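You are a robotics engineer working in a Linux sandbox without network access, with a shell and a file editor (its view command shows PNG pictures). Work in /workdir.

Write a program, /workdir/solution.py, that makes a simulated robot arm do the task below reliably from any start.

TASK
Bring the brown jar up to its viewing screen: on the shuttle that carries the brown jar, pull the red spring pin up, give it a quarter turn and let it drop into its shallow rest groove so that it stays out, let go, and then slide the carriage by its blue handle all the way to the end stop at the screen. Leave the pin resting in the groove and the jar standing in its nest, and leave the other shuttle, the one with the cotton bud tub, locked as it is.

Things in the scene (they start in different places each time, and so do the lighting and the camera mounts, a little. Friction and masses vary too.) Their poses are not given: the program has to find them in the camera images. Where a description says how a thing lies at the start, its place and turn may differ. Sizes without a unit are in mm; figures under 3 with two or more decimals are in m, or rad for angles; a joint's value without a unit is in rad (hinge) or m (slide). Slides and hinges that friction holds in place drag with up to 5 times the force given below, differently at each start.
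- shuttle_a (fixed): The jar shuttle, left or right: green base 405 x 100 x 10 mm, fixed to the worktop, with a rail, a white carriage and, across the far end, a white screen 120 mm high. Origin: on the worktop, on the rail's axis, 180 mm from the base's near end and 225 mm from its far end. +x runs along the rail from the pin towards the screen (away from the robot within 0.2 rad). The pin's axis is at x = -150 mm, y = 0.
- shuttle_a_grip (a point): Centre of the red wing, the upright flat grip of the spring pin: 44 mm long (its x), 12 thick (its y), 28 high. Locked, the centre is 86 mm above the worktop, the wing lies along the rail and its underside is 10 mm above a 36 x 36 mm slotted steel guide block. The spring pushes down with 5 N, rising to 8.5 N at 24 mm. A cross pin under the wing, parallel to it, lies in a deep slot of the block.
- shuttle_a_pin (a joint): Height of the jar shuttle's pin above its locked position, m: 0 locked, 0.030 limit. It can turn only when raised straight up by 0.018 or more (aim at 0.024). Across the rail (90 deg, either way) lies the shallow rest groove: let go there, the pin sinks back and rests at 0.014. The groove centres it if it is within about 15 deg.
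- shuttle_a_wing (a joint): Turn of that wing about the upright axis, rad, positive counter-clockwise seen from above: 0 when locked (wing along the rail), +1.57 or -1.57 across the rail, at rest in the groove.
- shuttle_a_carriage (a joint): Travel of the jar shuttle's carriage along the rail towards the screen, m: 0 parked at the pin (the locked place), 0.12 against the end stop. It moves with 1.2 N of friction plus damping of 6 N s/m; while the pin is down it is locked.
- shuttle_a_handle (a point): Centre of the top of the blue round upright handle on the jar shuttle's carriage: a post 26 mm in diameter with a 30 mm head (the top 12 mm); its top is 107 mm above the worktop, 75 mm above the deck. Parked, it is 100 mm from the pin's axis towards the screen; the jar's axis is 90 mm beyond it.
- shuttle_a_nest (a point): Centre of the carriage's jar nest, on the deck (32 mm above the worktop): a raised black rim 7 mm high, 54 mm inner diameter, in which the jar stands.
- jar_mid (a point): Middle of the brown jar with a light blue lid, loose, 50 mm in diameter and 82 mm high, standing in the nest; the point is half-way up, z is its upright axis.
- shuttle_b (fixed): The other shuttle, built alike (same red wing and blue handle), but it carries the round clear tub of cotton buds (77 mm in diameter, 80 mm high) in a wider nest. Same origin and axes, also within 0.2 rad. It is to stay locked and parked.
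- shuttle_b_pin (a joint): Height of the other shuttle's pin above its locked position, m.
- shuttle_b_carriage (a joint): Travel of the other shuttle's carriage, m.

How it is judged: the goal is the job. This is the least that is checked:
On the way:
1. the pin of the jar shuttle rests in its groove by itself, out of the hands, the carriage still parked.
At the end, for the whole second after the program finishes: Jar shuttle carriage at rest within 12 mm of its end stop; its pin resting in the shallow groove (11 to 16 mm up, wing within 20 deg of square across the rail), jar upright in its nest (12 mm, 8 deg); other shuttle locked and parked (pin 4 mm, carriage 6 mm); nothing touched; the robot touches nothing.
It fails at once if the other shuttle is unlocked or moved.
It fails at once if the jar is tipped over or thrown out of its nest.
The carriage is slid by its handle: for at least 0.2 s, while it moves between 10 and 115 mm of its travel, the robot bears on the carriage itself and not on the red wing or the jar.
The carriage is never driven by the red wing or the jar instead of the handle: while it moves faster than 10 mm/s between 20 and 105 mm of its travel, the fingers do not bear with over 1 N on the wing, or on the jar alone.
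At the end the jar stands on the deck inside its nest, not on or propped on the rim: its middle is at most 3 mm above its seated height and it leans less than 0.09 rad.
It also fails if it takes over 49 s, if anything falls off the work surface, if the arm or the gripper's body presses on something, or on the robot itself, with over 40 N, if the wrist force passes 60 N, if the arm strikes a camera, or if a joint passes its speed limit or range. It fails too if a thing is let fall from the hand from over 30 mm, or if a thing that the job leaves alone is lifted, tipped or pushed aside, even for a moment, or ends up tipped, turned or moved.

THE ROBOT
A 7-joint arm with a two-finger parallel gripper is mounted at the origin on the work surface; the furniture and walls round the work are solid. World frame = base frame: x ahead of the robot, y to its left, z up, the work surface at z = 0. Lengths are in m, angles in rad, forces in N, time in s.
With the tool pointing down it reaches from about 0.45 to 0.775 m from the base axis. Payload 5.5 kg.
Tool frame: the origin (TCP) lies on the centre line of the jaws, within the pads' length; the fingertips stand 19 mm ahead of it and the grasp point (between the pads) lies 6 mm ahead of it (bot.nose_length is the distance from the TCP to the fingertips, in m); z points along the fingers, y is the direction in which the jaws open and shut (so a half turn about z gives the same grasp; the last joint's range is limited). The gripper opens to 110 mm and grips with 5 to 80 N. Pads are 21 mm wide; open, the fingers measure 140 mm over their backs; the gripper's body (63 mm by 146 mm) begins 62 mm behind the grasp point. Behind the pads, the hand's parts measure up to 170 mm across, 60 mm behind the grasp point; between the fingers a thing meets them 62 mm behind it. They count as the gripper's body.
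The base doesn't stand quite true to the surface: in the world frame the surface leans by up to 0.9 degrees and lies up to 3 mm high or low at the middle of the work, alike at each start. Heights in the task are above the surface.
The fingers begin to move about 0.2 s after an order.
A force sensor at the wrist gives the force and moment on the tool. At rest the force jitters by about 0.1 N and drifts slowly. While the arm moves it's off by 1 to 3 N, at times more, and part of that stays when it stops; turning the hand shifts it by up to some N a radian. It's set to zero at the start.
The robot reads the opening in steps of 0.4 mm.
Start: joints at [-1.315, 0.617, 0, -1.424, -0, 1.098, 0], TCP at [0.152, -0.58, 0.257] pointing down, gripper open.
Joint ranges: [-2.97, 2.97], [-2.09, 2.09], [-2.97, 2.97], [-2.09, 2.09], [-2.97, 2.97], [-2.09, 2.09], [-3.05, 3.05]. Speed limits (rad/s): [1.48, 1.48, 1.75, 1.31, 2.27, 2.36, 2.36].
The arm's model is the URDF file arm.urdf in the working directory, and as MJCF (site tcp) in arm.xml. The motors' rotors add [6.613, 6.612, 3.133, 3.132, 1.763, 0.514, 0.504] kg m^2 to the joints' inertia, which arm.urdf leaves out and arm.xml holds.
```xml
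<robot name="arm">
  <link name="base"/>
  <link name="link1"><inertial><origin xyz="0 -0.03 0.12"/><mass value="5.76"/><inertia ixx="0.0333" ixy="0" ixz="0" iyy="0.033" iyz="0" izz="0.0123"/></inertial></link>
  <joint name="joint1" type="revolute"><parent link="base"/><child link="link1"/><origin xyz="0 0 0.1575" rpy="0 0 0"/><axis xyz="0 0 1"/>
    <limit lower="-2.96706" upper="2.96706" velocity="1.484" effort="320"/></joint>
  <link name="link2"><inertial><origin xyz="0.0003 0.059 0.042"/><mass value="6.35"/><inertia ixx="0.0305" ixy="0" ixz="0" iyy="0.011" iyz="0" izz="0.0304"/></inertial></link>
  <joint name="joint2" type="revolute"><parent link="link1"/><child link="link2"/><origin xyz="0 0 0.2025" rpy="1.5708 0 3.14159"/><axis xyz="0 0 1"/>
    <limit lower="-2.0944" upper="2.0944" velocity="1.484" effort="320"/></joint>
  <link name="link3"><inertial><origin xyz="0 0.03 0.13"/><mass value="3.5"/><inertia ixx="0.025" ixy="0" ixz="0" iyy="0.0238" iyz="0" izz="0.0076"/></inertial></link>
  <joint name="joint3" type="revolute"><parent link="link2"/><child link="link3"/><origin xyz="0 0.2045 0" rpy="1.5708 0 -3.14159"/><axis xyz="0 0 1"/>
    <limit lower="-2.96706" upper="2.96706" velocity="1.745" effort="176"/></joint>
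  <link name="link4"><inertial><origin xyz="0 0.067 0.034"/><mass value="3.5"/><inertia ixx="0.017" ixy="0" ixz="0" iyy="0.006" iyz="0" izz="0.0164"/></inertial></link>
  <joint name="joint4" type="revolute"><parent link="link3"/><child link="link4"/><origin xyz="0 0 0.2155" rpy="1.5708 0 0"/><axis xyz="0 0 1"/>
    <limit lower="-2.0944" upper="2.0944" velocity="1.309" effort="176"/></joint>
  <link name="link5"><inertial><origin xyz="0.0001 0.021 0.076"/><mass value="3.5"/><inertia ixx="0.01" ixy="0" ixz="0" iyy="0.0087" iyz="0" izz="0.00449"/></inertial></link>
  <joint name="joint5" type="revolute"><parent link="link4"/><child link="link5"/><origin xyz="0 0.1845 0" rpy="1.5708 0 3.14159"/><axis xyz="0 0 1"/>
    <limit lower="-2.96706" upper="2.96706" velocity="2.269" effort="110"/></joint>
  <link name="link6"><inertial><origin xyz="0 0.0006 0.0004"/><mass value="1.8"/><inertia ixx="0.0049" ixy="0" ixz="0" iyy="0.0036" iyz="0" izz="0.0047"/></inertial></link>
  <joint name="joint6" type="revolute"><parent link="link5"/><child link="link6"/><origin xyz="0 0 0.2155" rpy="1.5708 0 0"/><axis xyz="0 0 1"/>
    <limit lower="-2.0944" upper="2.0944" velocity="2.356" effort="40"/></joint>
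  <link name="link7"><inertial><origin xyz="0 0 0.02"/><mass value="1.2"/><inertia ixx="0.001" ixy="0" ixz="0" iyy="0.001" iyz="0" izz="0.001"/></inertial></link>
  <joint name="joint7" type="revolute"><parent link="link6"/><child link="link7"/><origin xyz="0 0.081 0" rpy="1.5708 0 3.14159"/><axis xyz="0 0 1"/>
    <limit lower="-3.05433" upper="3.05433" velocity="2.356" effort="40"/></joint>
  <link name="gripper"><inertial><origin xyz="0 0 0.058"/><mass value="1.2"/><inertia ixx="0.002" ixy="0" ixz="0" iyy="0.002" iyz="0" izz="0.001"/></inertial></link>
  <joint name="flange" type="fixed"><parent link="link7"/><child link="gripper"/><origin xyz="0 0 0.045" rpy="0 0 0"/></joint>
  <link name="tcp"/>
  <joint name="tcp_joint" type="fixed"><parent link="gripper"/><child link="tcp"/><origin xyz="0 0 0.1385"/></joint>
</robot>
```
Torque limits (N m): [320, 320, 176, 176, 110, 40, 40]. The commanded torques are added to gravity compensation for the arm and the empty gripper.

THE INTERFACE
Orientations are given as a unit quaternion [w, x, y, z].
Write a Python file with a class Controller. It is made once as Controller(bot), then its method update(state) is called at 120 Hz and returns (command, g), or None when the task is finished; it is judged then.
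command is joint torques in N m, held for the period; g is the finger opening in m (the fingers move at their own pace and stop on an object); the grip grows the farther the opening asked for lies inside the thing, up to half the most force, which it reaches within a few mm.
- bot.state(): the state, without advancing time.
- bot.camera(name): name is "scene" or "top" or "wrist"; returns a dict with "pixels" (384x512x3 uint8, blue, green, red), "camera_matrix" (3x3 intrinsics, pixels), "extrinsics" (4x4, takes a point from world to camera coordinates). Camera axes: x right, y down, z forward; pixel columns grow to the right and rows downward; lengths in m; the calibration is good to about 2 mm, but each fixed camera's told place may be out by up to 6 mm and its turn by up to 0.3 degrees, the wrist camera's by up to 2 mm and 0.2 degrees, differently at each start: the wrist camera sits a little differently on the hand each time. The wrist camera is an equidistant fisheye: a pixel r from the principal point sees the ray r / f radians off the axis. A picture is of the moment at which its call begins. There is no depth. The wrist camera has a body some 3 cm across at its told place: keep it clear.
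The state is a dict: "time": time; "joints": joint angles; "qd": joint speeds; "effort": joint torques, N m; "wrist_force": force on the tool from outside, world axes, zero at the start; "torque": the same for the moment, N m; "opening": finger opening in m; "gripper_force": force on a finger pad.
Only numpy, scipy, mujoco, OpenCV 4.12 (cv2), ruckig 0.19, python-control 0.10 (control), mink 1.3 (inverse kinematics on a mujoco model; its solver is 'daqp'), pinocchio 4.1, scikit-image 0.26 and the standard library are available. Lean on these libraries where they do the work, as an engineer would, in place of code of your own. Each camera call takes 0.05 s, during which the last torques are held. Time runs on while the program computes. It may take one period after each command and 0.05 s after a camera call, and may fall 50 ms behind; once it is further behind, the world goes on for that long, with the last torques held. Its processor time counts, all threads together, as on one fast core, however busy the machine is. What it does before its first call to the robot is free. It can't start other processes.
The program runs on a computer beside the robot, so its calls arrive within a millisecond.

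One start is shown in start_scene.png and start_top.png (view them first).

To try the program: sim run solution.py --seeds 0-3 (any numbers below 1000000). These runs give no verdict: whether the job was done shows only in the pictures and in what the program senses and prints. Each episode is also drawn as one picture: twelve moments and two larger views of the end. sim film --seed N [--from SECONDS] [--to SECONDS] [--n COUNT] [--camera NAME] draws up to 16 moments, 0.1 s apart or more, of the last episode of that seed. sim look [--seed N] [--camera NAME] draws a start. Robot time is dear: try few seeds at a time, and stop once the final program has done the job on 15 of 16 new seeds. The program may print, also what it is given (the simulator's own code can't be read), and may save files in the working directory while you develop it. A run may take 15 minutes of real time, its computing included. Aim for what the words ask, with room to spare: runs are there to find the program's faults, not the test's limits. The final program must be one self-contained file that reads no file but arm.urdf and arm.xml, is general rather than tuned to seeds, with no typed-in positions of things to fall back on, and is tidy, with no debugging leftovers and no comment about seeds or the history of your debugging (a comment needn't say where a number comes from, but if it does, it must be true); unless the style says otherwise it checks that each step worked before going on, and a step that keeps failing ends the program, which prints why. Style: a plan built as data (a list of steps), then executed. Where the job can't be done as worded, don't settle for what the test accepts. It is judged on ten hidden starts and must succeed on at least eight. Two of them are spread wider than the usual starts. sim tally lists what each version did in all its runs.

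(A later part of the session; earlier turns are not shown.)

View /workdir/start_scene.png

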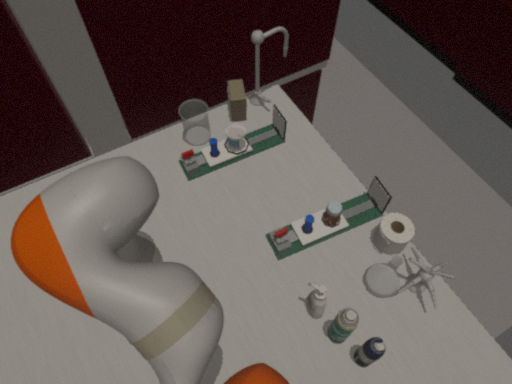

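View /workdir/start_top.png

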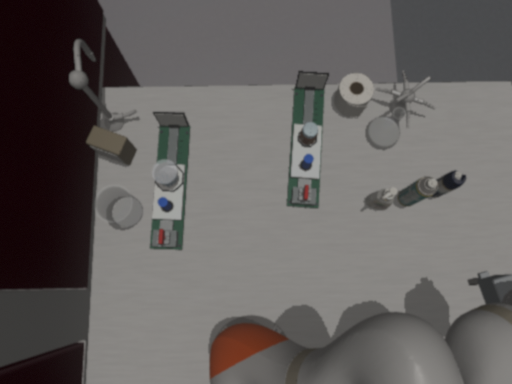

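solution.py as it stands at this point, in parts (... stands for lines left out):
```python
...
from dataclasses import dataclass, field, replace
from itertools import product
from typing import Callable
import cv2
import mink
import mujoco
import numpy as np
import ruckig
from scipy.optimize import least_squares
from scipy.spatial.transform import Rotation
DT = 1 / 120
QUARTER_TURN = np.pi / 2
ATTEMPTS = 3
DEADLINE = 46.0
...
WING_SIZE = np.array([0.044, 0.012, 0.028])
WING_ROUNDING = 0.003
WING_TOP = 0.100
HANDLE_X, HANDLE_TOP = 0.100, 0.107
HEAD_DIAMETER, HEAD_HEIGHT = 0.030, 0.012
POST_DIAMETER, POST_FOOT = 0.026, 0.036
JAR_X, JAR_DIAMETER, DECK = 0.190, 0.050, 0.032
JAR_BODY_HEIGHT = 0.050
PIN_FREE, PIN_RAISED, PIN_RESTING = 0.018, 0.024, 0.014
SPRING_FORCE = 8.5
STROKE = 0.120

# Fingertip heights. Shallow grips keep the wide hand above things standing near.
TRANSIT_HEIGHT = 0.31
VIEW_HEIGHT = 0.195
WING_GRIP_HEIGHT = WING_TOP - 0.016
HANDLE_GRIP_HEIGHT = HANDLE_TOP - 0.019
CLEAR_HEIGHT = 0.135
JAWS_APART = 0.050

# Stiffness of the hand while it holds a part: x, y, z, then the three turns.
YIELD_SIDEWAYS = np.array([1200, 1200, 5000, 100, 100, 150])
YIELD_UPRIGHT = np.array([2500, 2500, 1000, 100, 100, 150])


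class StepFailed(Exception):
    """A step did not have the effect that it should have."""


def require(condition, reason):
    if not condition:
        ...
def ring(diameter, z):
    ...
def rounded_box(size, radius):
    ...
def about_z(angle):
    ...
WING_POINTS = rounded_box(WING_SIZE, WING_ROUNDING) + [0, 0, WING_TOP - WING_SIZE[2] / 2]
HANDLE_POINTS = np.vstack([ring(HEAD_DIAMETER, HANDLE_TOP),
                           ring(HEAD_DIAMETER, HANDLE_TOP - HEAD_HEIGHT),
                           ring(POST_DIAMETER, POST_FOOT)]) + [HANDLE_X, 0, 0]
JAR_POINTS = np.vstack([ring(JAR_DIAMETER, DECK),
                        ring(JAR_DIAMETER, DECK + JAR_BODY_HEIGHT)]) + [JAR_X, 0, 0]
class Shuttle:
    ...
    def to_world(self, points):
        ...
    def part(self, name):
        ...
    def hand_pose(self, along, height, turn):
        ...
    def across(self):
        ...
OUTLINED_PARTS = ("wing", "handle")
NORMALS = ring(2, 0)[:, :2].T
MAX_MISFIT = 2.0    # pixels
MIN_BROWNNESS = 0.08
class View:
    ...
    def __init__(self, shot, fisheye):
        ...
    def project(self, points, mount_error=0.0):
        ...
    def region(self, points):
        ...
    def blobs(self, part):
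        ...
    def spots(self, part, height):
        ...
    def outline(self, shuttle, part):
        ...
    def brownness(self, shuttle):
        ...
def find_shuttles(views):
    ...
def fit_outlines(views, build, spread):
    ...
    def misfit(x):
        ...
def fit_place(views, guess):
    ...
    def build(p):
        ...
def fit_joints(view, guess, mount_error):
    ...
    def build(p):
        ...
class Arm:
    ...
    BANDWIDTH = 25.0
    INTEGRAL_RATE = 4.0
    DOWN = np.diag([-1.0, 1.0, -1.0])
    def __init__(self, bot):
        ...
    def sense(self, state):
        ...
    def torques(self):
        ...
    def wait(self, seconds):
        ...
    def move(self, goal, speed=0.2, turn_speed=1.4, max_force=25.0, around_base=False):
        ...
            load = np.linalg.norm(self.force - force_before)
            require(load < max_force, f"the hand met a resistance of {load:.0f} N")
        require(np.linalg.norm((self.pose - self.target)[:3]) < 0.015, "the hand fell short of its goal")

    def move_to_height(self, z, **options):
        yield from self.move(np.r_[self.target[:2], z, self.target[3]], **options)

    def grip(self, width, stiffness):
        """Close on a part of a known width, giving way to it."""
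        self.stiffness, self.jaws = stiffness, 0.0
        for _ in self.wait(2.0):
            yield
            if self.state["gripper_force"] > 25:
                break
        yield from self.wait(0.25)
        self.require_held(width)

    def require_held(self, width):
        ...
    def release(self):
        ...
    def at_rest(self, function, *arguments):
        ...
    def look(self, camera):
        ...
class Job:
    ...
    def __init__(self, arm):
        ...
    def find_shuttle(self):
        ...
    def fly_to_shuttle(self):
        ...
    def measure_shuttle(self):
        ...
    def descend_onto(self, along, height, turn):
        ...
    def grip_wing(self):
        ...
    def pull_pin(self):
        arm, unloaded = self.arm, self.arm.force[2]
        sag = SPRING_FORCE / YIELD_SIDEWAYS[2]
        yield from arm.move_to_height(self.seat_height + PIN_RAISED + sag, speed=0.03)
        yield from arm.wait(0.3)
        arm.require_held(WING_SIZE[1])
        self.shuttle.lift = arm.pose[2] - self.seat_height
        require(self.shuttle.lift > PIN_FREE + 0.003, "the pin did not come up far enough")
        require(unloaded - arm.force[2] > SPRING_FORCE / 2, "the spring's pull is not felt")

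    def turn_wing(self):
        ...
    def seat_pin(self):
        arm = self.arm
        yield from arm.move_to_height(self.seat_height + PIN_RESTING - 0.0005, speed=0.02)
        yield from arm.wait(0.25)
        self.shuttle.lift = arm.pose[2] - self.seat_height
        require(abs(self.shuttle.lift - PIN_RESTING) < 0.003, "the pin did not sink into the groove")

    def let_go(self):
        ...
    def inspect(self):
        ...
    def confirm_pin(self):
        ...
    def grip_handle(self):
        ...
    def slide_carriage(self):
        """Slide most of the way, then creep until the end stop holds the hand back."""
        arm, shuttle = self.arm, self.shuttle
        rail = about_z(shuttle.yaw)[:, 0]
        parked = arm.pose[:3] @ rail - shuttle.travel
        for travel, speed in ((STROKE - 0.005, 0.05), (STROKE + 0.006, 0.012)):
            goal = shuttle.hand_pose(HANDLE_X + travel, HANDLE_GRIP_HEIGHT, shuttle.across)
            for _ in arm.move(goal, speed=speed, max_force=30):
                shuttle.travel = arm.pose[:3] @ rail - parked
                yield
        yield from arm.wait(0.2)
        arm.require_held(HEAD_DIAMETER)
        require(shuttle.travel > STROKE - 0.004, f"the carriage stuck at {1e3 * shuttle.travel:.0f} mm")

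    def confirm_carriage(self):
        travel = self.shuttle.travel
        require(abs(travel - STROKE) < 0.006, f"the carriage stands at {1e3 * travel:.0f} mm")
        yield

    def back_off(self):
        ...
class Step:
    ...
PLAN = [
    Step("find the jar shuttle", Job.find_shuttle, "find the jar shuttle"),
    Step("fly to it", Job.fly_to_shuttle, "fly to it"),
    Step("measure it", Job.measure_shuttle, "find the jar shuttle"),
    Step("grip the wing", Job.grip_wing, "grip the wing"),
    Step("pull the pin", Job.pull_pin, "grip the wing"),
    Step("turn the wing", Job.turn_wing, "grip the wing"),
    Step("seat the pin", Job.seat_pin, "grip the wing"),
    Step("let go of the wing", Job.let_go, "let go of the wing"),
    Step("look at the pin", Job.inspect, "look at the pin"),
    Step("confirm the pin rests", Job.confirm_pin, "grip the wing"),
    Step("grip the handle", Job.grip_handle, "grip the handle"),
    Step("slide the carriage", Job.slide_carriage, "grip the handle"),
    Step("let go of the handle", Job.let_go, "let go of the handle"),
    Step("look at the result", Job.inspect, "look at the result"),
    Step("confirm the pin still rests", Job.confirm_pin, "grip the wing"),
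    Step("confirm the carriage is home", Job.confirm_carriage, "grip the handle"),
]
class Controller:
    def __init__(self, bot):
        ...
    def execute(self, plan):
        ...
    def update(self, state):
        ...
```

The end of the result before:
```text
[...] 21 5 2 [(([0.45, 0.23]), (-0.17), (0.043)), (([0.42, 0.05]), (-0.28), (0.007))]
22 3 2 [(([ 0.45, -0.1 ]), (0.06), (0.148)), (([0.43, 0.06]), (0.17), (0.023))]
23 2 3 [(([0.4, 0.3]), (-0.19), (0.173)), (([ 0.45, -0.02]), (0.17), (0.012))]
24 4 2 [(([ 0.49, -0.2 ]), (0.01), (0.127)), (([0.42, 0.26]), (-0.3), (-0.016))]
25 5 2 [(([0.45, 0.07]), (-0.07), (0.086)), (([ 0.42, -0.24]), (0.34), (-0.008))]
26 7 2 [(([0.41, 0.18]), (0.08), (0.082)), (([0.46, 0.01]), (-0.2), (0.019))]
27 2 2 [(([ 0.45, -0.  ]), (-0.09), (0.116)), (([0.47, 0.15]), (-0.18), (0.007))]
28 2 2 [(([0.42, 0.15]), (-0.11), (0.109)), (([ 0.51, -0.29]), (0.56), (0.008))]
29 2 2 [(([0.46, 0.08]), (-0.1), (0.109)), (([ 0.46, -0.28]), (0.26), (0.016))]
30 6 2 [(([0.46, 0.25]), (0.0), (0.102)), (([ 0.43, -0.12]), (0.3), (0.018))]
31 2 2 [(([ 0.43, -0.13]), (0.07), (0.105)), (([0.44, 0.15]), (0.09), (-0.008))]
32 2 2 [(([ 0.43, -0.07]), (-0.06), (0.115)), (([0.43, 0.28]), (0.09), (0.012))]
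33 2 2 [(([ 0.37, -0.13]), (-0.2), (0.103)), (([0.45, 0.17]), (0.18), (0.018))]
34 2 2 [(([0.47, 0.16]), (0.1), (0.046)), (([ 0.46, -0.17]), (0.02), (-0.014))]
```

```bash
cd /workdir; sim run dev/logged.py --seeds 2; sim run dev/logged.py --seeds 6
```

```text
seed 2: ran (39.66 s)
  peaks (forces smoothed over 0.04 s; joint_speed as a share of its limit): {'wrist_N': 24.86, 'joint_speed': 0.8}
  printed:
      0.6 find the jar shuttle         F [-0.  -0.2 -0. ] max [0.3 1.3 1. ] err [ 0.1  0.  -0.   0.2] op 50.2 l/t/x 0.0 0.0 0.0
        [[np.float64(-0.01), np.float64(-0.0)], [np.float64(0.14), np.float64(0.43)]]
      4.2 fly to it                    F [-0.6  0.2  0.1] max [3.7 2.6 1.4] err [-0.1  0.  -0.  -0.5] op 50.2 l/t/x 0.0 0.0 0.0
     10.1 measure it                   F [0.1 0.1 0.1] max [1.  0.7 1.9] err [-0.  -0.  -0.1 -1.4] op 50.2 l/t/x 0.0 0.0 0.0
        [356.  264.9  -3.5] -0.164 [0.9 8.1] [-0.2 -1.2 -0.3] brown [np.float64(0.47), np.float64(0.52)]
     13.4 grip the wing                F [-0.4  0.1  0.4] max [0.7 0.7 1.2] err [-0.  -0.  -0.1 -0.1] op 11.9 l/t/x 0.0 0.0 0.0
     14.8 pull the pin                 F [ 0.4  0.2 -9.4] max [1.  0.9 9.5] err [ 0.2 -0.  -2.  -0. ] op 11.9 l/t/x 23.7 0.0 0.0
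     17.3 turn the wing                F [ 0.3  0.5 -9.4] max [1.  1.3 9.6] err [ 0.3 -0.1 -2.   0.2] op 11.9 l/t/x 23.7 -89.9 0.0
    'seat the pin' failed: the hand met a resistance of 29 N
     24.7 grip the wing                F [ 0.8 -0.2  0.5] max [1.6 0.9 1.9] err [ 0.1 -0.  -0.1 -0.1] op 11.9 l/t/x 14.8 -89.6 0.3
     25.6 pull the pin                 F [ 0.7  0.1 -9.2] max [1.8 0.9 9.4] err [ 0.2 -0.  -1.9 -0.1] op 11.9 l/t/x 23.8 -89.6 0.3
     26.1 turn the wing                F [ 0.8 -0.2 -9.2] max [0.9 0.2 9.3] err [ 0.2  0.  -1.9  0.1] op 11.9 l/t/x 23.8 -90.0 0.3
    'seat the pin' failed: the hand met a resistance of 30 N
     33.4 grip the wing                F [ 0.3 -0.3  0.5] max [1.3 1.1 1.5] err [ 0.1 -0.  -0.2  0. ] op 11.9 l/t/x 14.7 -89.7 0.3
     34.3 pull the pin                 F [ 0.6  0.  -9.1] max [1.  0.4 9.4] err [ 0.2 -0.  -1.9 -0.1] op 11.9 l/t/x 23.8 -89.7 0.3
     34.7 turn the wing                F [ 0.5 -0.3 -9.4] max [0.8 0.3 9.4] err [ 0.2  0.  -1.9  0. ] op 11.9 l/t/x 23.8 -90.0 0.3
    'seat the pin' failed: the hand met a resistance of 27 N
    Stopped at 'seat the pin': the hand met a resistance of 27 N
seed 2 drawn, picture: /workdir/pics/film_3_2.png
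1 run
seed 6: ran (39.58 s)
  peaks (forces smoothed over 0.04 s; joint_speed as a share of its limit): {'wrist_N': 24.44, 'joint_speed': 0.78}
  printed:
      0.6 find the jar shuttle         F [ 0.1  0.1 -0.1] max [0.3 1.3 1.1] err [-0.  -0.1  0.2  0.1] op 50.2 l/t/x 0.0 0.0 0.0
        [[np.float64(0.0), np.float64(0.02)], [np.float64(0.05), np.float64(0.11)]]
      3.9 fly to it                    F [-0.1  0.1 -0.3] max [3.5 2.4 1.6] err [-0.1  0.   0.  -0.5] op 50.2 l/t/x 0.0 0.0 0.0
      9.8 measure it                   F [-0.4 -0.4 -0.1] max [1.1 1.1 1.7] err [-0.1 -0.1 -0.  -1.2] op 50.2 l/t/x 0.0 0.0 0.0
        [398.4 138.7  -1.1] -0.049 [ 0.  15.3] [-0.2  0.1  0. ] brown [np.float64(0.47), np.float64(0.5)]
     13.1 grip the wing                F [-0.7 -0.7 -0.1] max [1.1 2.9 2.1] err [ 1.2  0.  -0.1 -0.1] op 11.9 l/t/x 0.0 0.0 0.0
     14.5 pull the pin                 F [ 1.2  0.1 -9.4] max [1.6 0.8 9.4] err [ 1.2  0.  -1.9  0. ] op 11.9 l/t/x 23.8 0.0 0.0
     16.9 turn the wing                F [-0.1 -1.2 -9.2] max [1.5 1.5 9.6] err [ 0.4 -1.1 -2.1  0.4] op 11.9 l/t/x 23.8 -89.9 0.0
    'seat the pin' failed: the hand met a resistance of 30 N
     24.4 grip the wing                F [-0.6 -0.2  0.3] max [3.  1.  4.8] err [ 0.2  0.2 -0.1 -0.1] op 11.9 l/t/x 13.5 -90.3 0.0
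     25.4 pull the pin                 F [ 0.8  0.6 -9. ] max [1.5 0.8 9.2] err [ 0.2  0.1 -1.9 -0. ] op 11.9 l/t/x 23.8 -90.3 0.0
     25.7 turn the wing                F [ 0.9  0.5 -9.1] max [1.  0.8 9.2] err [ 0.2  0.2 -1.9 -0.1] op 11.9 l/t/x 23.8 -90.0 0.0
    'seat the pin' failed: the hand met a resistance of 26 N
     33.2 grip the wing                F [-1.  -0.   1.2] max [3.1 1.1 4.5] err [ 0.3  0.2 -0.   0.2] op 11.9 l/t/x 13.3 -90.3 -0.0
     34.2 pull the pin                 F [ 0.5  0.4 -9. ] max [1.  0.8 9.1] err [ 0.2  0.2 -1.9  0.1] op 11.9 l/t/x 23.8 -90.3 -0.0
     34.6 turn the wing                F [ 0.5  0.5 -9.1] max [0.8 0.5 9.3] err [ 0.2  0.2 -2.  -0. ] op 11.9 l/t/x 23.8 -90.0 -0.0
    'seat the pin' failed: the hand met a resistance of 27 N
    Stopped at 'seat the pin': the hand met a resistance of 27 N
seed 6 drawn, picture: /workdir/pics/film_4_6.png
1 run
```

```bash
cd /workdir; cat > dev/tr.py <<'E'
import pickle,glob,numpy as np,sys
np.set_printoptions(precision=1,suppress=True,linewidth=200)
S,L=pickle.load(open(sorted(glob.glob('data/run*'))[int(sys.argv[1])],'rb'))
for r in L[(L[:,0]>float(sys.argv[2]))&(L[:,0]<float(sys.argv[3]))][::int(sys.argv[4])]:print('%.2f'%r[0],r[1:4]*1e3,(r[1:5]-r[5:9])*1e3,r[9:12],(r[12]*1e3).round(1),r[13].round(1),r[21:24].round(2)*10)
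E
python3 dev/tr.py -2 12.7 19.5 8
```

View /workdir/pics/film_3_2.png

```text
12.71 [356.7 264.8  80.5] [ 0.  0. -0. -0.] [-0.1 -0.1  0.1] 50.2 0.0 [-0.2 -0.1 -0. ]
12.78 [356.8 264.8  80.5] [ 0.1 -0.  -0.  -0.1] [ 0.  -0.1  0. ] 50.2 0.0 [-0.1 -0.2  0. ]
12.84 [356.7 264.8  80.5] [ 0. -0. -0. -0.] [0.  0.1 0.2] 50.2 0.0 [ 0.2 -0.   0. ]
12.91 [356.7 264.8  80.5] [-0.   0.  -0.1 -0. ] [-0.1  0.1  0.2] 50.2 0.0 [ 0.2 -0.  -0. ]
12.97 [356.7 264.9  80.5] [-0.   0.  -0.1  0.1] [-0.  -0.1  0.2] 50.2 0.0 [-0.1 -0.2 -0. ]
13.04 [356.7 264.9  80.5] [ 0.   0.1 -0.1  0.2] [-0.1 -0.   0.1] 49.5 0.0 [ 0.1 -0.   0. ]
13.11 [356.7 264.9  80.4] [-0.   0.1 -0.1  0.1] [ 0.1 -0.   0.2] 32.9 0.0 [ 0.1 -0.1 -0. ]
13.18 [356.7 264.9  80.4] [-0.   0.1 -0.1  0.1] [-0.1 -0.5  0.3] 11.9 40.1 [-4.7  0.5  0.1]
13.24 [356.7 264.8  80.4] [-0.  -0.1 -0.1 -0.1] [-0.1 -0.   0.7] 11.9 40.0 [0.2 0.6 0.1]
13.31 [356.7 264.8  80.4] [-0.  -0.  -0.1 -0.1] [-0.3  0.1  0.6] 11.9 40.0 [-0.8  0.2  0. ]
13.38 [356.7 264.8  80.4] [-0.  -0.  -0.1 -0.1] [-0.2 -0.   1. ] 11.9 40.0 [-0.5  0.4  0. ]
13.44 [356.7 264.8  80.4] [-0.  -0.  -0.1 -0. ] [-0.4 -0.   1.1] 11.9 40.0 [-0.6  0.6  0. ]
13.51 [356.7 264.8  80.6] [-0.  -0.  -0.2 -0.1] [ 0.   0.2 -3.9] 11.9 40.0 [ 0.1 -1.1  0.1]
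13.57 [356.7 264.8  81.3] [-0.  -0.  -0.5 -0. ] [ 0.3  0.2 -6.2] 11.9 40.0 [-0.4 -0.9  0.1]
13.64 [356.7 264.8  82.9] [-0.  -0.  -0.7  0. ] [ 0.5 -0.  -6.3] 11.9 40.0 [-0.6 -1.  -0.1]
13.71 [356.7 264.8  84.7] [-0.  -0.  -0.9 -0. ] [ 0.7  0.2 -6.5] 11.9 40.0 [-0.1 -1.2  0. ]
13.78 [356.7 264.8  86.5] [-0.  -0.  -1.   0.1] [ 1.   0.2 -6.9] 11.9 40.0 [-0.5 -1.6 -0. ]
13.84 [356.7 264.8  88.3] [ 0.  -0.1 -1.2  0. ] [ 0.6  0.3 -7.1] 11.9 40.0 [ 0.5 -0.7 -0.1]
13.91 [356.7 264.8  90.2] [ 0.  -0.  -1.3 -0.1] [ 0.5  0.4 -7.4] 11.9 40.0 [-0.4 -0.5 -0. ]
13.97 [356.8 264.8  92.1] [ 0.  -0.1 -1.4 -0.1] [ 0.5  0.7 -7.5] 11.9 40.0 [ 0.7 -0.5  0.1]
14.04 [356.8 264.8  94. ] [ 0.1 -0.  -1.6 -0.1] [ 0.3  0.5 -7.9] 11.9 40.0 [-0.1 -0.5 -0. ]
14.11 [356.8 264.8  95.9] [ 0.1 -0.  -1.7 -0.1] [ 0.8  0.3 -8.2] 11.9 40.0 [-0.2 -1.   0.1]
14.18 [356.8 264.8  97.8] [ 0.1 -0.  -1.7  0. ] [ 0.8  0.3 -8.3] 11.9 40.0 [-0.4 -0.6  0. ]
14.24 [356.8 264.8  99.8] [ 0.1 -0.  -1.8  0.1] [ 0.5  0.4 -8.7] 11.9 40.0 [-0.1 -1.  -0.1]
14.31 [356.9 264.8 101.7] [ 0.1 -0.  -1.8 -0. ] [ 0.5  0.8 -9.1] 11.9 40.0 [ 0.3 -0.3  0.1]
14.38 [356.8 264.8 103.3] [ 0.1 -0.  -1.8  0.1] [ 0.6  0.6 -8.9] 11.9 40.0 [ 0.5 -1.  -0. ]
14.44 [356.9 264.8 104.1] [ 0.2  0.  -1.8  0.1] [ 0.6  0.4 -8.7] 11.9 40.0 [-0.6 -0.5  0. ]
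14.51 [356.9 264.8 104.2] [ 0.1  0.  -1.9  0.1] [ 0.5  0.3 -9.1] 11.9 40.0 [-0.4 -1.  -0.1]
14.57 [356.9 264.8 104.2] [ 0.1  0.  -1.9  0. ] [ 0.5  0.2 -9.4] 11.9 40.0 [-1.3 -0.7 -0.1]
14.64 [356.9 264.8 104.2] [ 0.1  0.  -1.9  0.1] [ 0.7  0.1 -9.2] 11.9 40.0 [-1.2 -1.2 -0.1]
14.71 [356.9 264.8 104.2] [ 0.2 -0.  -2.  -0. ] [ 0.6  0.5 -9.3] 11.9 40.0 [-0.1 -0.3  0.1]
14.78 [356.9 264.8 104.1] [ 0.2  0.  -2.  -0.1] [ 0.5  0.3 -9.3] 11.9 40.0 [-0.5 -0.7  0. ]
14.84 [356.9 264.8 104.1] [ 0.2  0.  -2.  -0. ] [ 0.3  0.3 -9.4] 11.9 40.0 [-0.  -0.5  0. ]
14.91 [356.9 264.8 104.1] [ 0.2  0.  -2.   0.3] [ 0.2  0.5 -9.3] 11.9 40.0 [-0.  -0.1  0.2]
14.97 [356.9 264.8 104.1] [ 0.2  0.  -2.   1. ] [ 0.   0.2 -9.4] 11.9 40.0 [-0.9  0.2  0.1]
15.04 [356.9 264.8 104.1] [ 0.2 -0.  -2.   2. ] [ 0.   0.3 -9.2] 11.9 40.0 [-0.2 -0.4  0.1]
15.11 [356.9 264.8 104.2] [ 0.2  0.  -1.9  3.2] [-0.2  0.5 -9.2] 11.9 40.0 [-0.5 -0.6  0.2]
15.18 [356.9 264.8 104.2] [ 0.2  0.  -1.9  4.5] [-0.   0.5 -9.2] 11.9 40.0 [-0.4 -0.8  0.2]
15.24 [356.9 264.8 104.2] [ 0.2 -0.  -1.9  5.8] [ 0.1  0.7 -9.3] 11.9 40.0 [-0.1 -0.2  0.1]
15.31 [356.9 264.8 104.2] [ 0.2  0.  -1.9  7. ] [-0.   0.4 -9.2] 11.9 40.0 [-1.1 -0.3  0.1]
15.38 [356.9 264.8 104.2] [ 0.2  0.  -1.9  7.9] [-0.   0.7 -8.9] 11.9 40.0 [-0.9 -0.1  0.2]
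15.44 [356.9 264.8 104.2] [ 0.2  0.  -1.9  8.4] [ 0.5  0.4 -8.9] 11.9 40.0 [-1.3 -0.8  0.1]
15.51 [356.9 264.8 104.2] [ 0.2  0.  -1.9  8.7] [ 0.   0.5 -8.9] 11.9 40.0 [-1.6 -0.5  0.1]
15.57 [356.9 264.8 104.2] [ 0.2 -0.  -1.9  8.9] [ 0.1  0.4 -9.1] 11.9 40.0 [-1.6 -0.5  0.2]
15.64 [356.9 264.8 104.2] [ 0.2 -0.  -1.9  9. ] [ 0.2  0.4 -9.1] 11.9 40.0 [-1.2 -0.2  0.1]
15.71 [356.9 264.8 104.2] [ 0.2  0.  -1.9  9.1] [ 0.6  0.4 -9. ] 11.9 40.0 [-2.5 -1.   0.2]
15.78 [357.  264.8 104.2] [ 0.2 -0.  -1.9  9. ] [ 0.6  1.  -8.9] 11.9 40.0 [-1.  -0.1  0.1]
15.84 [357.  264.8 104.2] [ 0.2 -0.  -1.9  8.9] [ 0.1  1.1 -8.9] 11.9 40.0 [-1.6  0.2  0.1]
15.91 [357.  264.8 104.2] [ 0.2 -0.  -1.9  9. ] [ 0.6  0.8 -9. ] 11.9 40.0 [-2.6 -0.1  0.1]
15.97 [357.  264.8 104.2] [ 0.3 -0.  -1.9  9. ] [ 0.9  0.5 -9.1] 11.9 40.0 [-2.1  0.1  0.1]
16.04 [357.  264.8 104.2] [ 0.2 -0.  -1.9  9. ] [ 0.6  0.2 -9.1] 11.9 40.0 [-2.3 -0.5  0.1]
16.11 [357.  264.7 104.2] [ 0.3 -0.1 -1.9  9.1] [ 0.2  0.7 -9.2] 11.9 40.0 [-2.6  0.   0.2]
16.18 [357.  264.8 104.2] [ 0.3 -0.1 -1.9  9.1] [ 0.2  0.3 -9.4] 11.9 40.0 [-3.1  0.5  0.1]
16.24 [357.  264.7 104.2] [ 0.3 -0.1 -1.9  9.1] [ 0.9  0.1 -9.3] 11.9 40.0 [-3.1 -0.3  0.1]
16.31 [357.  264.7 104.2] [ 0.2 -0.1 -2.   9.1] [ 0.9  0.5 -9.1] 11.9 40.0 [-2.7 -0.1  0.2]
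16.38 [357.  264.7 104.1] [ 0.3 -0.1 -2.   9.1] [ 0.7  0.5 -9. ] 11.9 40.0 [-2.7  0.9  0.2]
16.44 [357.  264.7 104.1] [ 0.3 -0.1 -2.   9.1] [ 0.6  0.7 -9.3] 11.9 40.0 [-2.4  0.9  0.1]
16.51 [357.  264.7 104.1] [ 0.3 -0.1 -2.   9. ] [ 0.8  0.3 -9.3] 11.9 40.0 [-2.4  0.3  0.1]
16.57 [357.  264.7 104.1] [ 0.3 -0.1 -2.   9.1] [ 0.5  0.4 -9.2] 11.9 40.0 [-2.5  1.   0.1]
16.64 [357.  264.7 104.1] [ 0.3 -0.1 -2.   8.9] [ 0.4  0.5 -9.3] 11.9 40.0 [-3.   1.   0.1]
16.71 [357.  264.7 104.1] [ 0.3 -0.1 -2.   8.3] [ 0.4  0.2 -9.5] 11.9 40.0 [-3.1  1.   0. ]
16.77 [357.  264.7 104.2] [ 0.3 -0.1 -2.   7.3] [ 0.1  0.2 -9.2] 11.9 40.0 [-2.9  1.5  0. ]
16.84 [357.  264.7 104.1] [ 0.3 -0.1 -2.   6.2] [ 0.5  0.4 -9.2] 11.9 40.0 [-2.8  1.1  0.1]
16.91 [357.  264.7 104.1] [ 0.3 -0.1 -2.   4.9] [ 0.5  0.4 -8.8] 11.9 40.0 [-2.4  1.2 -0. ]
16.98 [357.  264.7 104.1] [ 0.3 -0.1 -2.   3.4] [ 0.5  0.7 -9.2] 11.9 40.0 [-2.1  1.7  0. ]
17.04 [357.  264.7 104.1] [ 0.3 -0.1 -2.   2.2] [ 0.7  0.5 -9.5] 11.9 40.0 [-2.9  1.8  0.1]
17.11 [357.  264.7 104.1] [ 0.3 -0.1 -2.   1.4] [ 0.6  0.5 -9.4] 11.9 40.0 [-3.5  1.1  0. ]
17.18 [357.  264.7 104.1] [ 0.3 -0.1 -2.   0.7] [ 0.4  0.5 -9.4] 11.9 40.0 [-2.9  1.6  0.1]
17.24 [357.  264.7 104.1] [ 0.3 -0.1 -2.   0.4] [ 0.5  0.3 -9.5] 11.9 40.0 [-3.5  1.6  0.1]
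17.31 [357.  264.7 104.1] [ 0.3 -0.1 -2.   0.2] [ 0.3  0.5 -9.4] 11.9 40.0 [-2.8  1.8  0.1]
17.38 [357.  264.7 103.9] [ 0.3 -0.1 -2.   0.1] [ 0.6  0.6 -9.1] 11.9 40.0 [-3.2  0.8  0.1]
17.44 [357.  264.7 103.2] [ 0.3 -0.1 -1.9  0.1] [ 0.3  0.3 -8.9] 11.9 40.0 [-3.   1.6 -0. ]
17.51 [357.  264.7 101.8] [ 0.3 -0.1 -1.9  0.1] [ 0.7  0.  -9.2] 11.9 40.0 [-4.   0.8  0.1]
17.57 [357.  264.7 100.5] [ 0.3 -0.1 -1.9  0.1] [ 0.6  0.1 -8.8] 11.9 40.0 [-3.5  1.8  0. ]
17.64 [357.  264.7  99.3] [ 0.3 -0.1 -1.9  0.1] [ 0.2 -0.1 -8.3] 11.9 40.0 [-4.   2.2  0.1]
17.71 [357.  264.7  98. ] [ 0.3 -0.1 -1.8  0.2] [-0.   0.  -8.2] 11.9 40.0 [-3.2  2.4  0. ]
17.77 [357.  264.7  96.7] [ 0.3 -0.1 -1.8  0.2] [ 0.2 -0.2 -8.1] 11.9 40.0 [-4.   1.3 -0. ]
17.84 [357.  264.7  95.4] [ 0.3 -0.1 -1.7  0.2] [ 0.2  0.2 -7.6] 11.9 40.0 [-4.1  1.8 -0.1]
17.91 [357.  264.7  94.1] [ 0.3 -0.1 -1.7  0.2] [-0.3  0.3 -7.5] 11.9 40.0 [-2.6  2.6  0.1]
17.98 [357.2 265.   94. ] [ 0.5  0.2 -0.9  0.3] [-3.1 -1.8 11.7] 11.9 40.0 [-11.4  10.4  -0. ]
18.04 [357.1 264.8  94. ] [ 0.2 -0.  -0.8  0.1] [-0.1 -0.3 -4.8] 11.9 40.0 [-1.9  1.7  0. ]
18.11 [357.3 265.1  93.9] [ 0.2  0.  -0.3  0.2] [-3.  -1.4 13.7] 11.9 40.0 [-8.6 10.4  0. ]
18.18 [357.2 265.   93.9] [-0.1 -0.1  0.1  0.2] [-2.3 -1.1  7.1] 11.9 40.0 [-4.4  6.9 -0.1]
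18.24 [357.2 265.   93.9] [-0.2 -0.1  0.1  0.2] [-1.  -0.8  0.1] 11.9 40.0 [-5.   3.5 -0. ]
18.31 [357.2 265.   93.9] [-0.2 -0.1  0.1  0.1] [-1.3 -0.6  2.8] 11.9 40.0 [-4.5  3.  -0.1]
18.38 [357.2 265.   93.9] [-0.2 -0.1  0.1  0. ] [-1.4 -0.3  1.8] 11.9 40.0 [-3.6  4.2  0. ]
18.44 [357.2 265.   93.9] [-0.1 -0.1  0.1  0. ] [-0.6 -0.2  1.3] 13.4 0.0 [-0.1 -0.3 -0.1]
18.51 [357.6 265.3  93.9] [0.2 0.2 0.1 0.1] [0.  0.2 0.2] 31.8 0.0 [ 0.1 -0.3 -0. ]
18.57 [357.8 265.5  93.9] [0.5 0.4 0.1 0.1] [0.1 0.1 0.1] 45.5 0.0 [ 0.2 -0.4 -0. ]
18.64 [357.7 265.4  93.9] [ 0.4  0.2 -0.   0. ] [ 0.5  0.3 -0.1] 48.7 0.0 [ 0.1 -0.2 -0. ]
18.71 [357.3 265.1  94.4] [-0.  -0.1 -0.2 -0.1] [-0.1 -0.3 -0.5] 49.8 0.0 [-0.1  0.1  0. ]
18.77 [357.2 265.   96.5] [-0.1 -0.1 -0.4  0. ] [ 0.   0.1 -1. ] 49.8 0.0 [-0.1 -0.2 -0. ]
18.84 [357.2 265.  100.7] [-0.1 -0.1 -0.6 -0. ] [ 0.3  0.  -1.3] 49.8 0.0 [ 0.   0.1 -0. ]
18.91 [357.3 265.1 107.1] [-0.1 -0.  -0.9  0. ] [ 0.2 -0.  -1.6] 49.8 0.0 [0.2 0.1 0. ]
18.98 [357.3 265.1 115.7] [-0.   0.  -1.2 -0. ] [ 0.1  0.3 -1.7] 50.2 0.0 [-0.1  0.  -0. ]
19.04 [357.4 265.1 126.3] [ 0.   0.  -1.5 -0. ] [-0.1 -0.1 -1.6] 50.2 0.0 [-0.2 -0.  -0.1]
19.11 [357.4 265.1 138.3] [ 0.   0.  -1.6  0. ] [ 0.1 -0.5 -0.8] 50.2 0.0 [-0.3 -0.2 -0.1]
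19.18 [357.4 265.1 150.7] [ 0.   0.  -1.6 -0. ] [-0.1 -0.2 -0. ] 50.2 0.0 [-0.2 -0.  -0. ]
19.24 [357.4 265.1 162.6] [ 0.1  0.  -1.6 -0.1] [-0.1 -0.5  0.6] 50.2 0.0 [-0.  -0.1 -0.1]
19.31 [357.4 265.1 173.3] [ 0.   0.  -1.3 -0. ] [ 0.1 -0.4  1. ] 50.2 0.0 [-0.   0.1 -0.1]
19.38 [357.4 265.1 181.8] [ 0.   0.  -1.1  0. ] [-0.1 -0.1  0.8] 50.2 0.0 [ 0.  -0.2  0. ]
19.44 [357.3 265.1 188.2] [-0.  -0.  -0.8  0.1] [-0.1 -0.   0.6] 50.2 0.0 [-0.   0.1  0.1]
```

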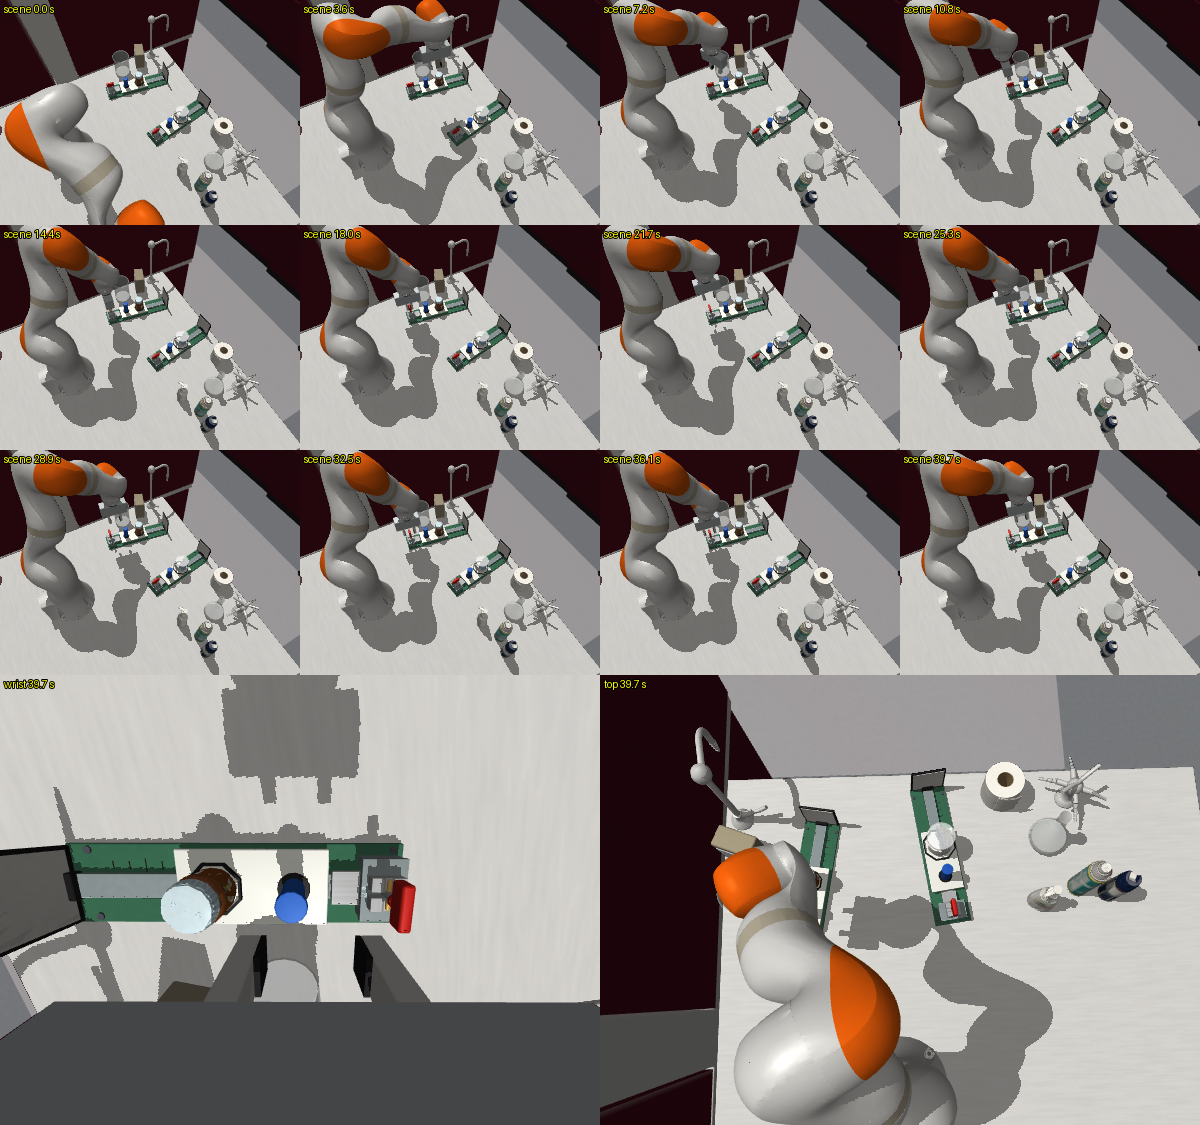

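```bash
cd /workdir; python3 - <<'E'
s=open('solution.py').read()
s=s.replace('''    def grip(self, width, stiffness):''','''    def creep_to_stop(self, direction, reach):
        """Creep along a unit vector until something bears against it; return whether it did."""
        force_before = self.force.copy()
        goal = self.target + np.r_[reach * np.asarray(direction), 0]
        for _ in self.move(goal, speed=CREEP_SPEED):
            yield
            if (force_before - self.force) @ direction > TOUCH_FORCE:
                yield from self.wait(0.2)
                return True
        return False

    def grip(self, width, stiffness):''')
s=s.replace('''JAWS_APART = 0.050
''','''JAWS_APART = 0.050

# Hard stops are met slowly, or the arm's inertia knocks on them.
CREEP_SPEED = 0.005
TOUCH_FORCE = 6.0
''')
s=s.replace('''        sag = SPRING_FORCE / YIELD_SIDEWAYS[2]
        yield from arm.move_to_height(self.seat_height + PIN_RAISED + sag, speed=0.03)''','''        yield from arm.move_to_height(self.seat_height + PIN_RAISED + SPRING_SAG, speed=0.03)''')
s=s.replace('''1000, 100, 100, 150])
''','''1000, 100, 100, 150])
SPRING_SAG = SPRING_FORCE / YIELD_SIDEWAYS[2]
''')
s=s.replace('''        yield from arm.move_to_height(self.seat_height + PIN_RESTING - 0.0005, speed=0.02)
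        yield from arm.wait(0.25)
        self.shuttle.lift = arm.pose[2] - self.seat_height
        require(abs(''','''        yield from arm.move_to_height(self.seat_height + PIN_RESTING + SPRING_SAG + 0.002, speed=0.02)
        borne = yield from arm.creep_to_stop([0, 0, -1], reach=0.007)
        self.shuttle.lift = arm.pose[2] - self.seat_height
        require(borne, "the groove does not take the spring's load")
        require(abs(''')
a=s.index('        for travel, speed in');b=s.index('    def confirm_carriage')
s=s[:a]+'''        goal = shuttle.hand_pose(HANDLE_X + STROKE - 0.004, HANDLE_GRIP_HEIGHT, shuttle.across)
        for _ in arm.move(goal, speed=0.05):
            shuttle.travel = arm.pose[:3] @ rail - parked
            yield
        stopped = yield from arm.creep_to_stop(rail, reach=0.015)
        shuttle.travel = arm.pose[:3] @ rail - parked
        arm.require_held(HEAD_DIAMETER)
        require(stopped, "the end stop is not felt")
        require(shuttle.travel > STROKE - 0.004, f"the carriage stuck at {1e3 * shuttle.travel:.0f} mm")

'''+s[b:]
open('solution.py','w').write(s)
E
sed -i 's/round(View(c,True).brownness(sh),2)/round(float(View(c,True).brownness(sh)),2)/;s/round(View(c,False).brownness(k),2)/round(float(View(c,False).brownness(k)),2)/' dev/mk.sh
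dev/mk.sh; sim run dev/logged.py --seeds 2;  sim run dev/logged.py --seeds 24
```

```text
seed 2: ran (33.78 s)
  peaks (forces smoothed over 0.04 s; joint_speed as a share of its limit): {'wrist_N': 13.67, 'joint_speed': 0.8}
  printed:
      0.6 find the jar shuttle         F [-0.  -0.2 -0. ] max [0.3 1.3 1. ] err [ 0.1  0.  -0.   0.2] op 50.2 l/t/x 0.0 0.0 0.0
        [[-0.01, -0.0], [0.14, 0.43]]
      4.2 fly to it                    F [-0.6  0.2  0.1] max [3.7 2.6 1.4] err [-0.1  0.  -0.  -0.5] op 50.2 l/t/x 0.0 0.0 0.0
     10.1 measure it                   F [0.1 0.1 0.1] max [1.  0.7 1.9] err [-0.  -0.  -0.1 -1.4] op 50.2 l/t/x 0.0 0.0 0.0
        [356.  264.9  -3.5] -0.164 [0.9 8.1] [-0.2 -1.2 -0.3] brown [0.47, 0.52]
     13.4 grip the wing                F [-0.4  0.1  0.4] max [0.7 0.7 1.2] err [-0.  -0.  -0.1 -0.1] op 11.9 l/t/x 0.0 0.0 0.0
     14.8 pull the pin                 F [ 0.4  0.2 -9.4] max [1.  0.9 9.5] err [ 0.2 -0.  -2.  -0. ] op 11.9 l/t/x 23.7 0.0 0.0
     17.3 turn the wing                F [ 0.3  0.5 -9.4] max [1.  1.3 9.6] err [ 0.3 -0.1 -2.   0.2] op 11.9 l/t/x 23.7 -89.9 0.0
     18.7 seat the pin                 F [-0.2  0.3 -6.1] max [0.8 0.6 9.5] err [ 0.3 -0.1 -1.5  0.1] op 11.9 l/t/x 13.6 -89.9 0.0
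     20.4 let go of the wing           F [-0.1 -0.1  0. ] max [ 2.7  0.9 14. ] err [-0.  -0.   0.1 -0. ] op 50.2 l/t/x 13.6 -89.9 0.0
     21.7 look at the pin              F [-0.1 -0.1  0. ] max [1.4 0.6 0.5] err [0.1 0.1 0.  0.2] op 50.2 l/t/x 14.8 -89.7 0.3
     21.7 confirm the pin rests        F [-0.1 -0.1  0. ] max [0.1 0.1 0. ] err [0.1 0.1 0.  0.2] op 50.2 l/t/x 14.8 -89.7 0.3
     25.1 grip the handle              F [ 0.4 -0.7  0.4] max [0.8 0.8 1.3] err [ 0.1 -0.  -0.2  0. ] op 29.2 l/t/x 14.8 -89.7 0.3
     29.4 slide the carriage           F [-7.5  0.3  0.9] max [8.6 1.  2.5] err [-2.4  0.4 -0.3  0.1] op 29.2 l/t/x 14.8 -89.7 120.4
     31.2 let go of the handle         F [-0.1 -0.   0. ] max [7.6 1.5 1.7] err [-0.  -0.1  0.1 -0.1] op 50.2 l/t/x 14.8 -89.7 120.4
     32.5 look at the result           F [-0.  -0.1 -0.2] max [1.5 1.  0.8] err [-0.  -0.2  0.  -0.4] op 50.2 l/t/x 14.8 -89.5 119.9
     32.5 confirm the pin still rests  F [-0.  -0.1 -0.2] max [0.  0.1 0.2] err [-0.  -0.2 -0.  -0.4] op 50.2 l/t/x 14.8 -89.5 119.9
     32.5 confirm the carriage is home F [-0.1 -0.2 -0.2] max [0.1 0.2 0.2] err [-0.  -0.2 -0.  -0.5] op 50.2 l/t/x 14.8 -89.5 119.9
    Done: pin seen 14.8 mm up and turned by -89 deg, carriage at 119.9 mm.
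seed 2 drawn, picture: /workdir/pics/film_5_2.png
1 run
seed 24: ran (33.19 s)
  peaks (forces smoothed over 0.04 s; joint_speed as a share of its limit): {'wrist_N': 12.09, 'joint_speed': 0.76}
  printed:
      0.6 find the jar shuttle         F [-0.1  0.   0. ] max [0.3 1.3 1.1] err [0.1 0.  0.  0.2] op 50.2 l/t/x 0.0 0.0 0.0
        [[-0.02, 0.02], [0.12, 0.22]]
      3.2 fly to it                    F [-0.2  0.4 -0.1] max [3.3 3.1 1.7] err [-0.   0.1  0.  -0.5] op 50.2 l/t/x 0.0 0.0 0.0
      9.0 measure it                   F [ 0.3 -0.3 -0. ] max [0.9 0.8 1.6] err [-0.1 -0.  -0.  -1. ] op 50.2 l/t/x 0.0 0.0 0.0
        [ 466.8 -202.4   -2.7] 0.004 [-1.7 14.1] [2.  2.  0.4] brown [0.46, 0.5]
     12.5 grip the wing                F [-0.2 -0.1 -0.4] max [0.5 0.8 1.6] err [ 0.1 -0.  -0.1  0.1] op 11.9 l/t/x 0.0 0.0 0.0
     13.9 pull the pin                 F [ 0.  -0.4 -9.4] max [0.7 0.9 9.6] err [ 0.3  0.1 -1.9  0.1] op 11.9 l/t/x 23.8 0.0 0.0
     16.4 turn the wing                F [ 0.4 -0.6 -9.4] max [0.9 1.  9.7] err [ 0.1  0.3 -1.9 -0.4] op 11.9 l/t/x 23.8 89.9 0.0
     17.8 seat the pin                 F [-0.2 -0.2 -6.7] max [0.7 1.2 9.4] err [ 0.1  0.2 -1.4 -0.2] op 11.9 l/t/x 13.6 89.9 0.0
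     19.5 let go of the wing           F [0.2 0.1 0.1] max [2.5 0.6 8.9] err [-0.   0.   0.1  0. ] op 50.2 l/t/x 13.6 89.9 0.0
     20.9 look at the pin              F [ 0.4  0.2 -0.2] max [1.7 0.5 0.6] err [ 0.1 -0.1  0.  -0.1] op 50.2 l/t/x 14.0 90.0 -0.1
     20.9 confirm the pin rests        F [ 0.4  0.2 -0.2] max [0.4 0.2 0.2] err [ 0.1 -0.1  0.  -0.1] op 50.2 l/t/x 14.0 90.0 -0.1
     24.3 grip the handle              F [1.5 0.  0.4] max [3.  0.5 1.3] err [ 0.3 -0.  -0.1 -0. ] op 29.2 l/t/x 14.0 90.0 -0.1
     28.8 slide the carriage           F [-11.    0.3   1.1] max [11.9  1.1  4. ] err [-3.5 -0.1  0.5  0. ] op 29.2 l/t/x 14.0 90.0 120.0
     30.6 let go of the handle         F [ 0.2 -0.   0.1] max [11.   0.7  4.5] err [-0.1  0.   0.   0. ] op 50.2 l/t/x 14.0 90.0 120.0
     31.9 look at the result           F [ 0.5 -0.  -0.2] max [2.  0.6 0.9] err [-0.1  0.  -0.   0. ] op 50.2 l/t/x 13.7 90.1 119.8
     31.9 confirm the pin still rests  F [ 0.5 -0.  -0.2] max [0.5 0.  0.2] err [-0.1  0.  -0.   0. ] op 50.2 l/t/x 13.7 90.1 119.8
     31.9 confirm the carriage is home F [ 0.4 -0.  -0.2] max [0.4 0.  0.2] err [-0.1 -0.  -0.   0. ] op 50.2 l/t/x 13.7 90.1 119.8
    Done: pin seen 13.7 mm up and turned by 90 deg, carriage at 119.8 mm.
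seed 24 drawn, picture: /workdir/pics/film_6_24.png
1 run
```

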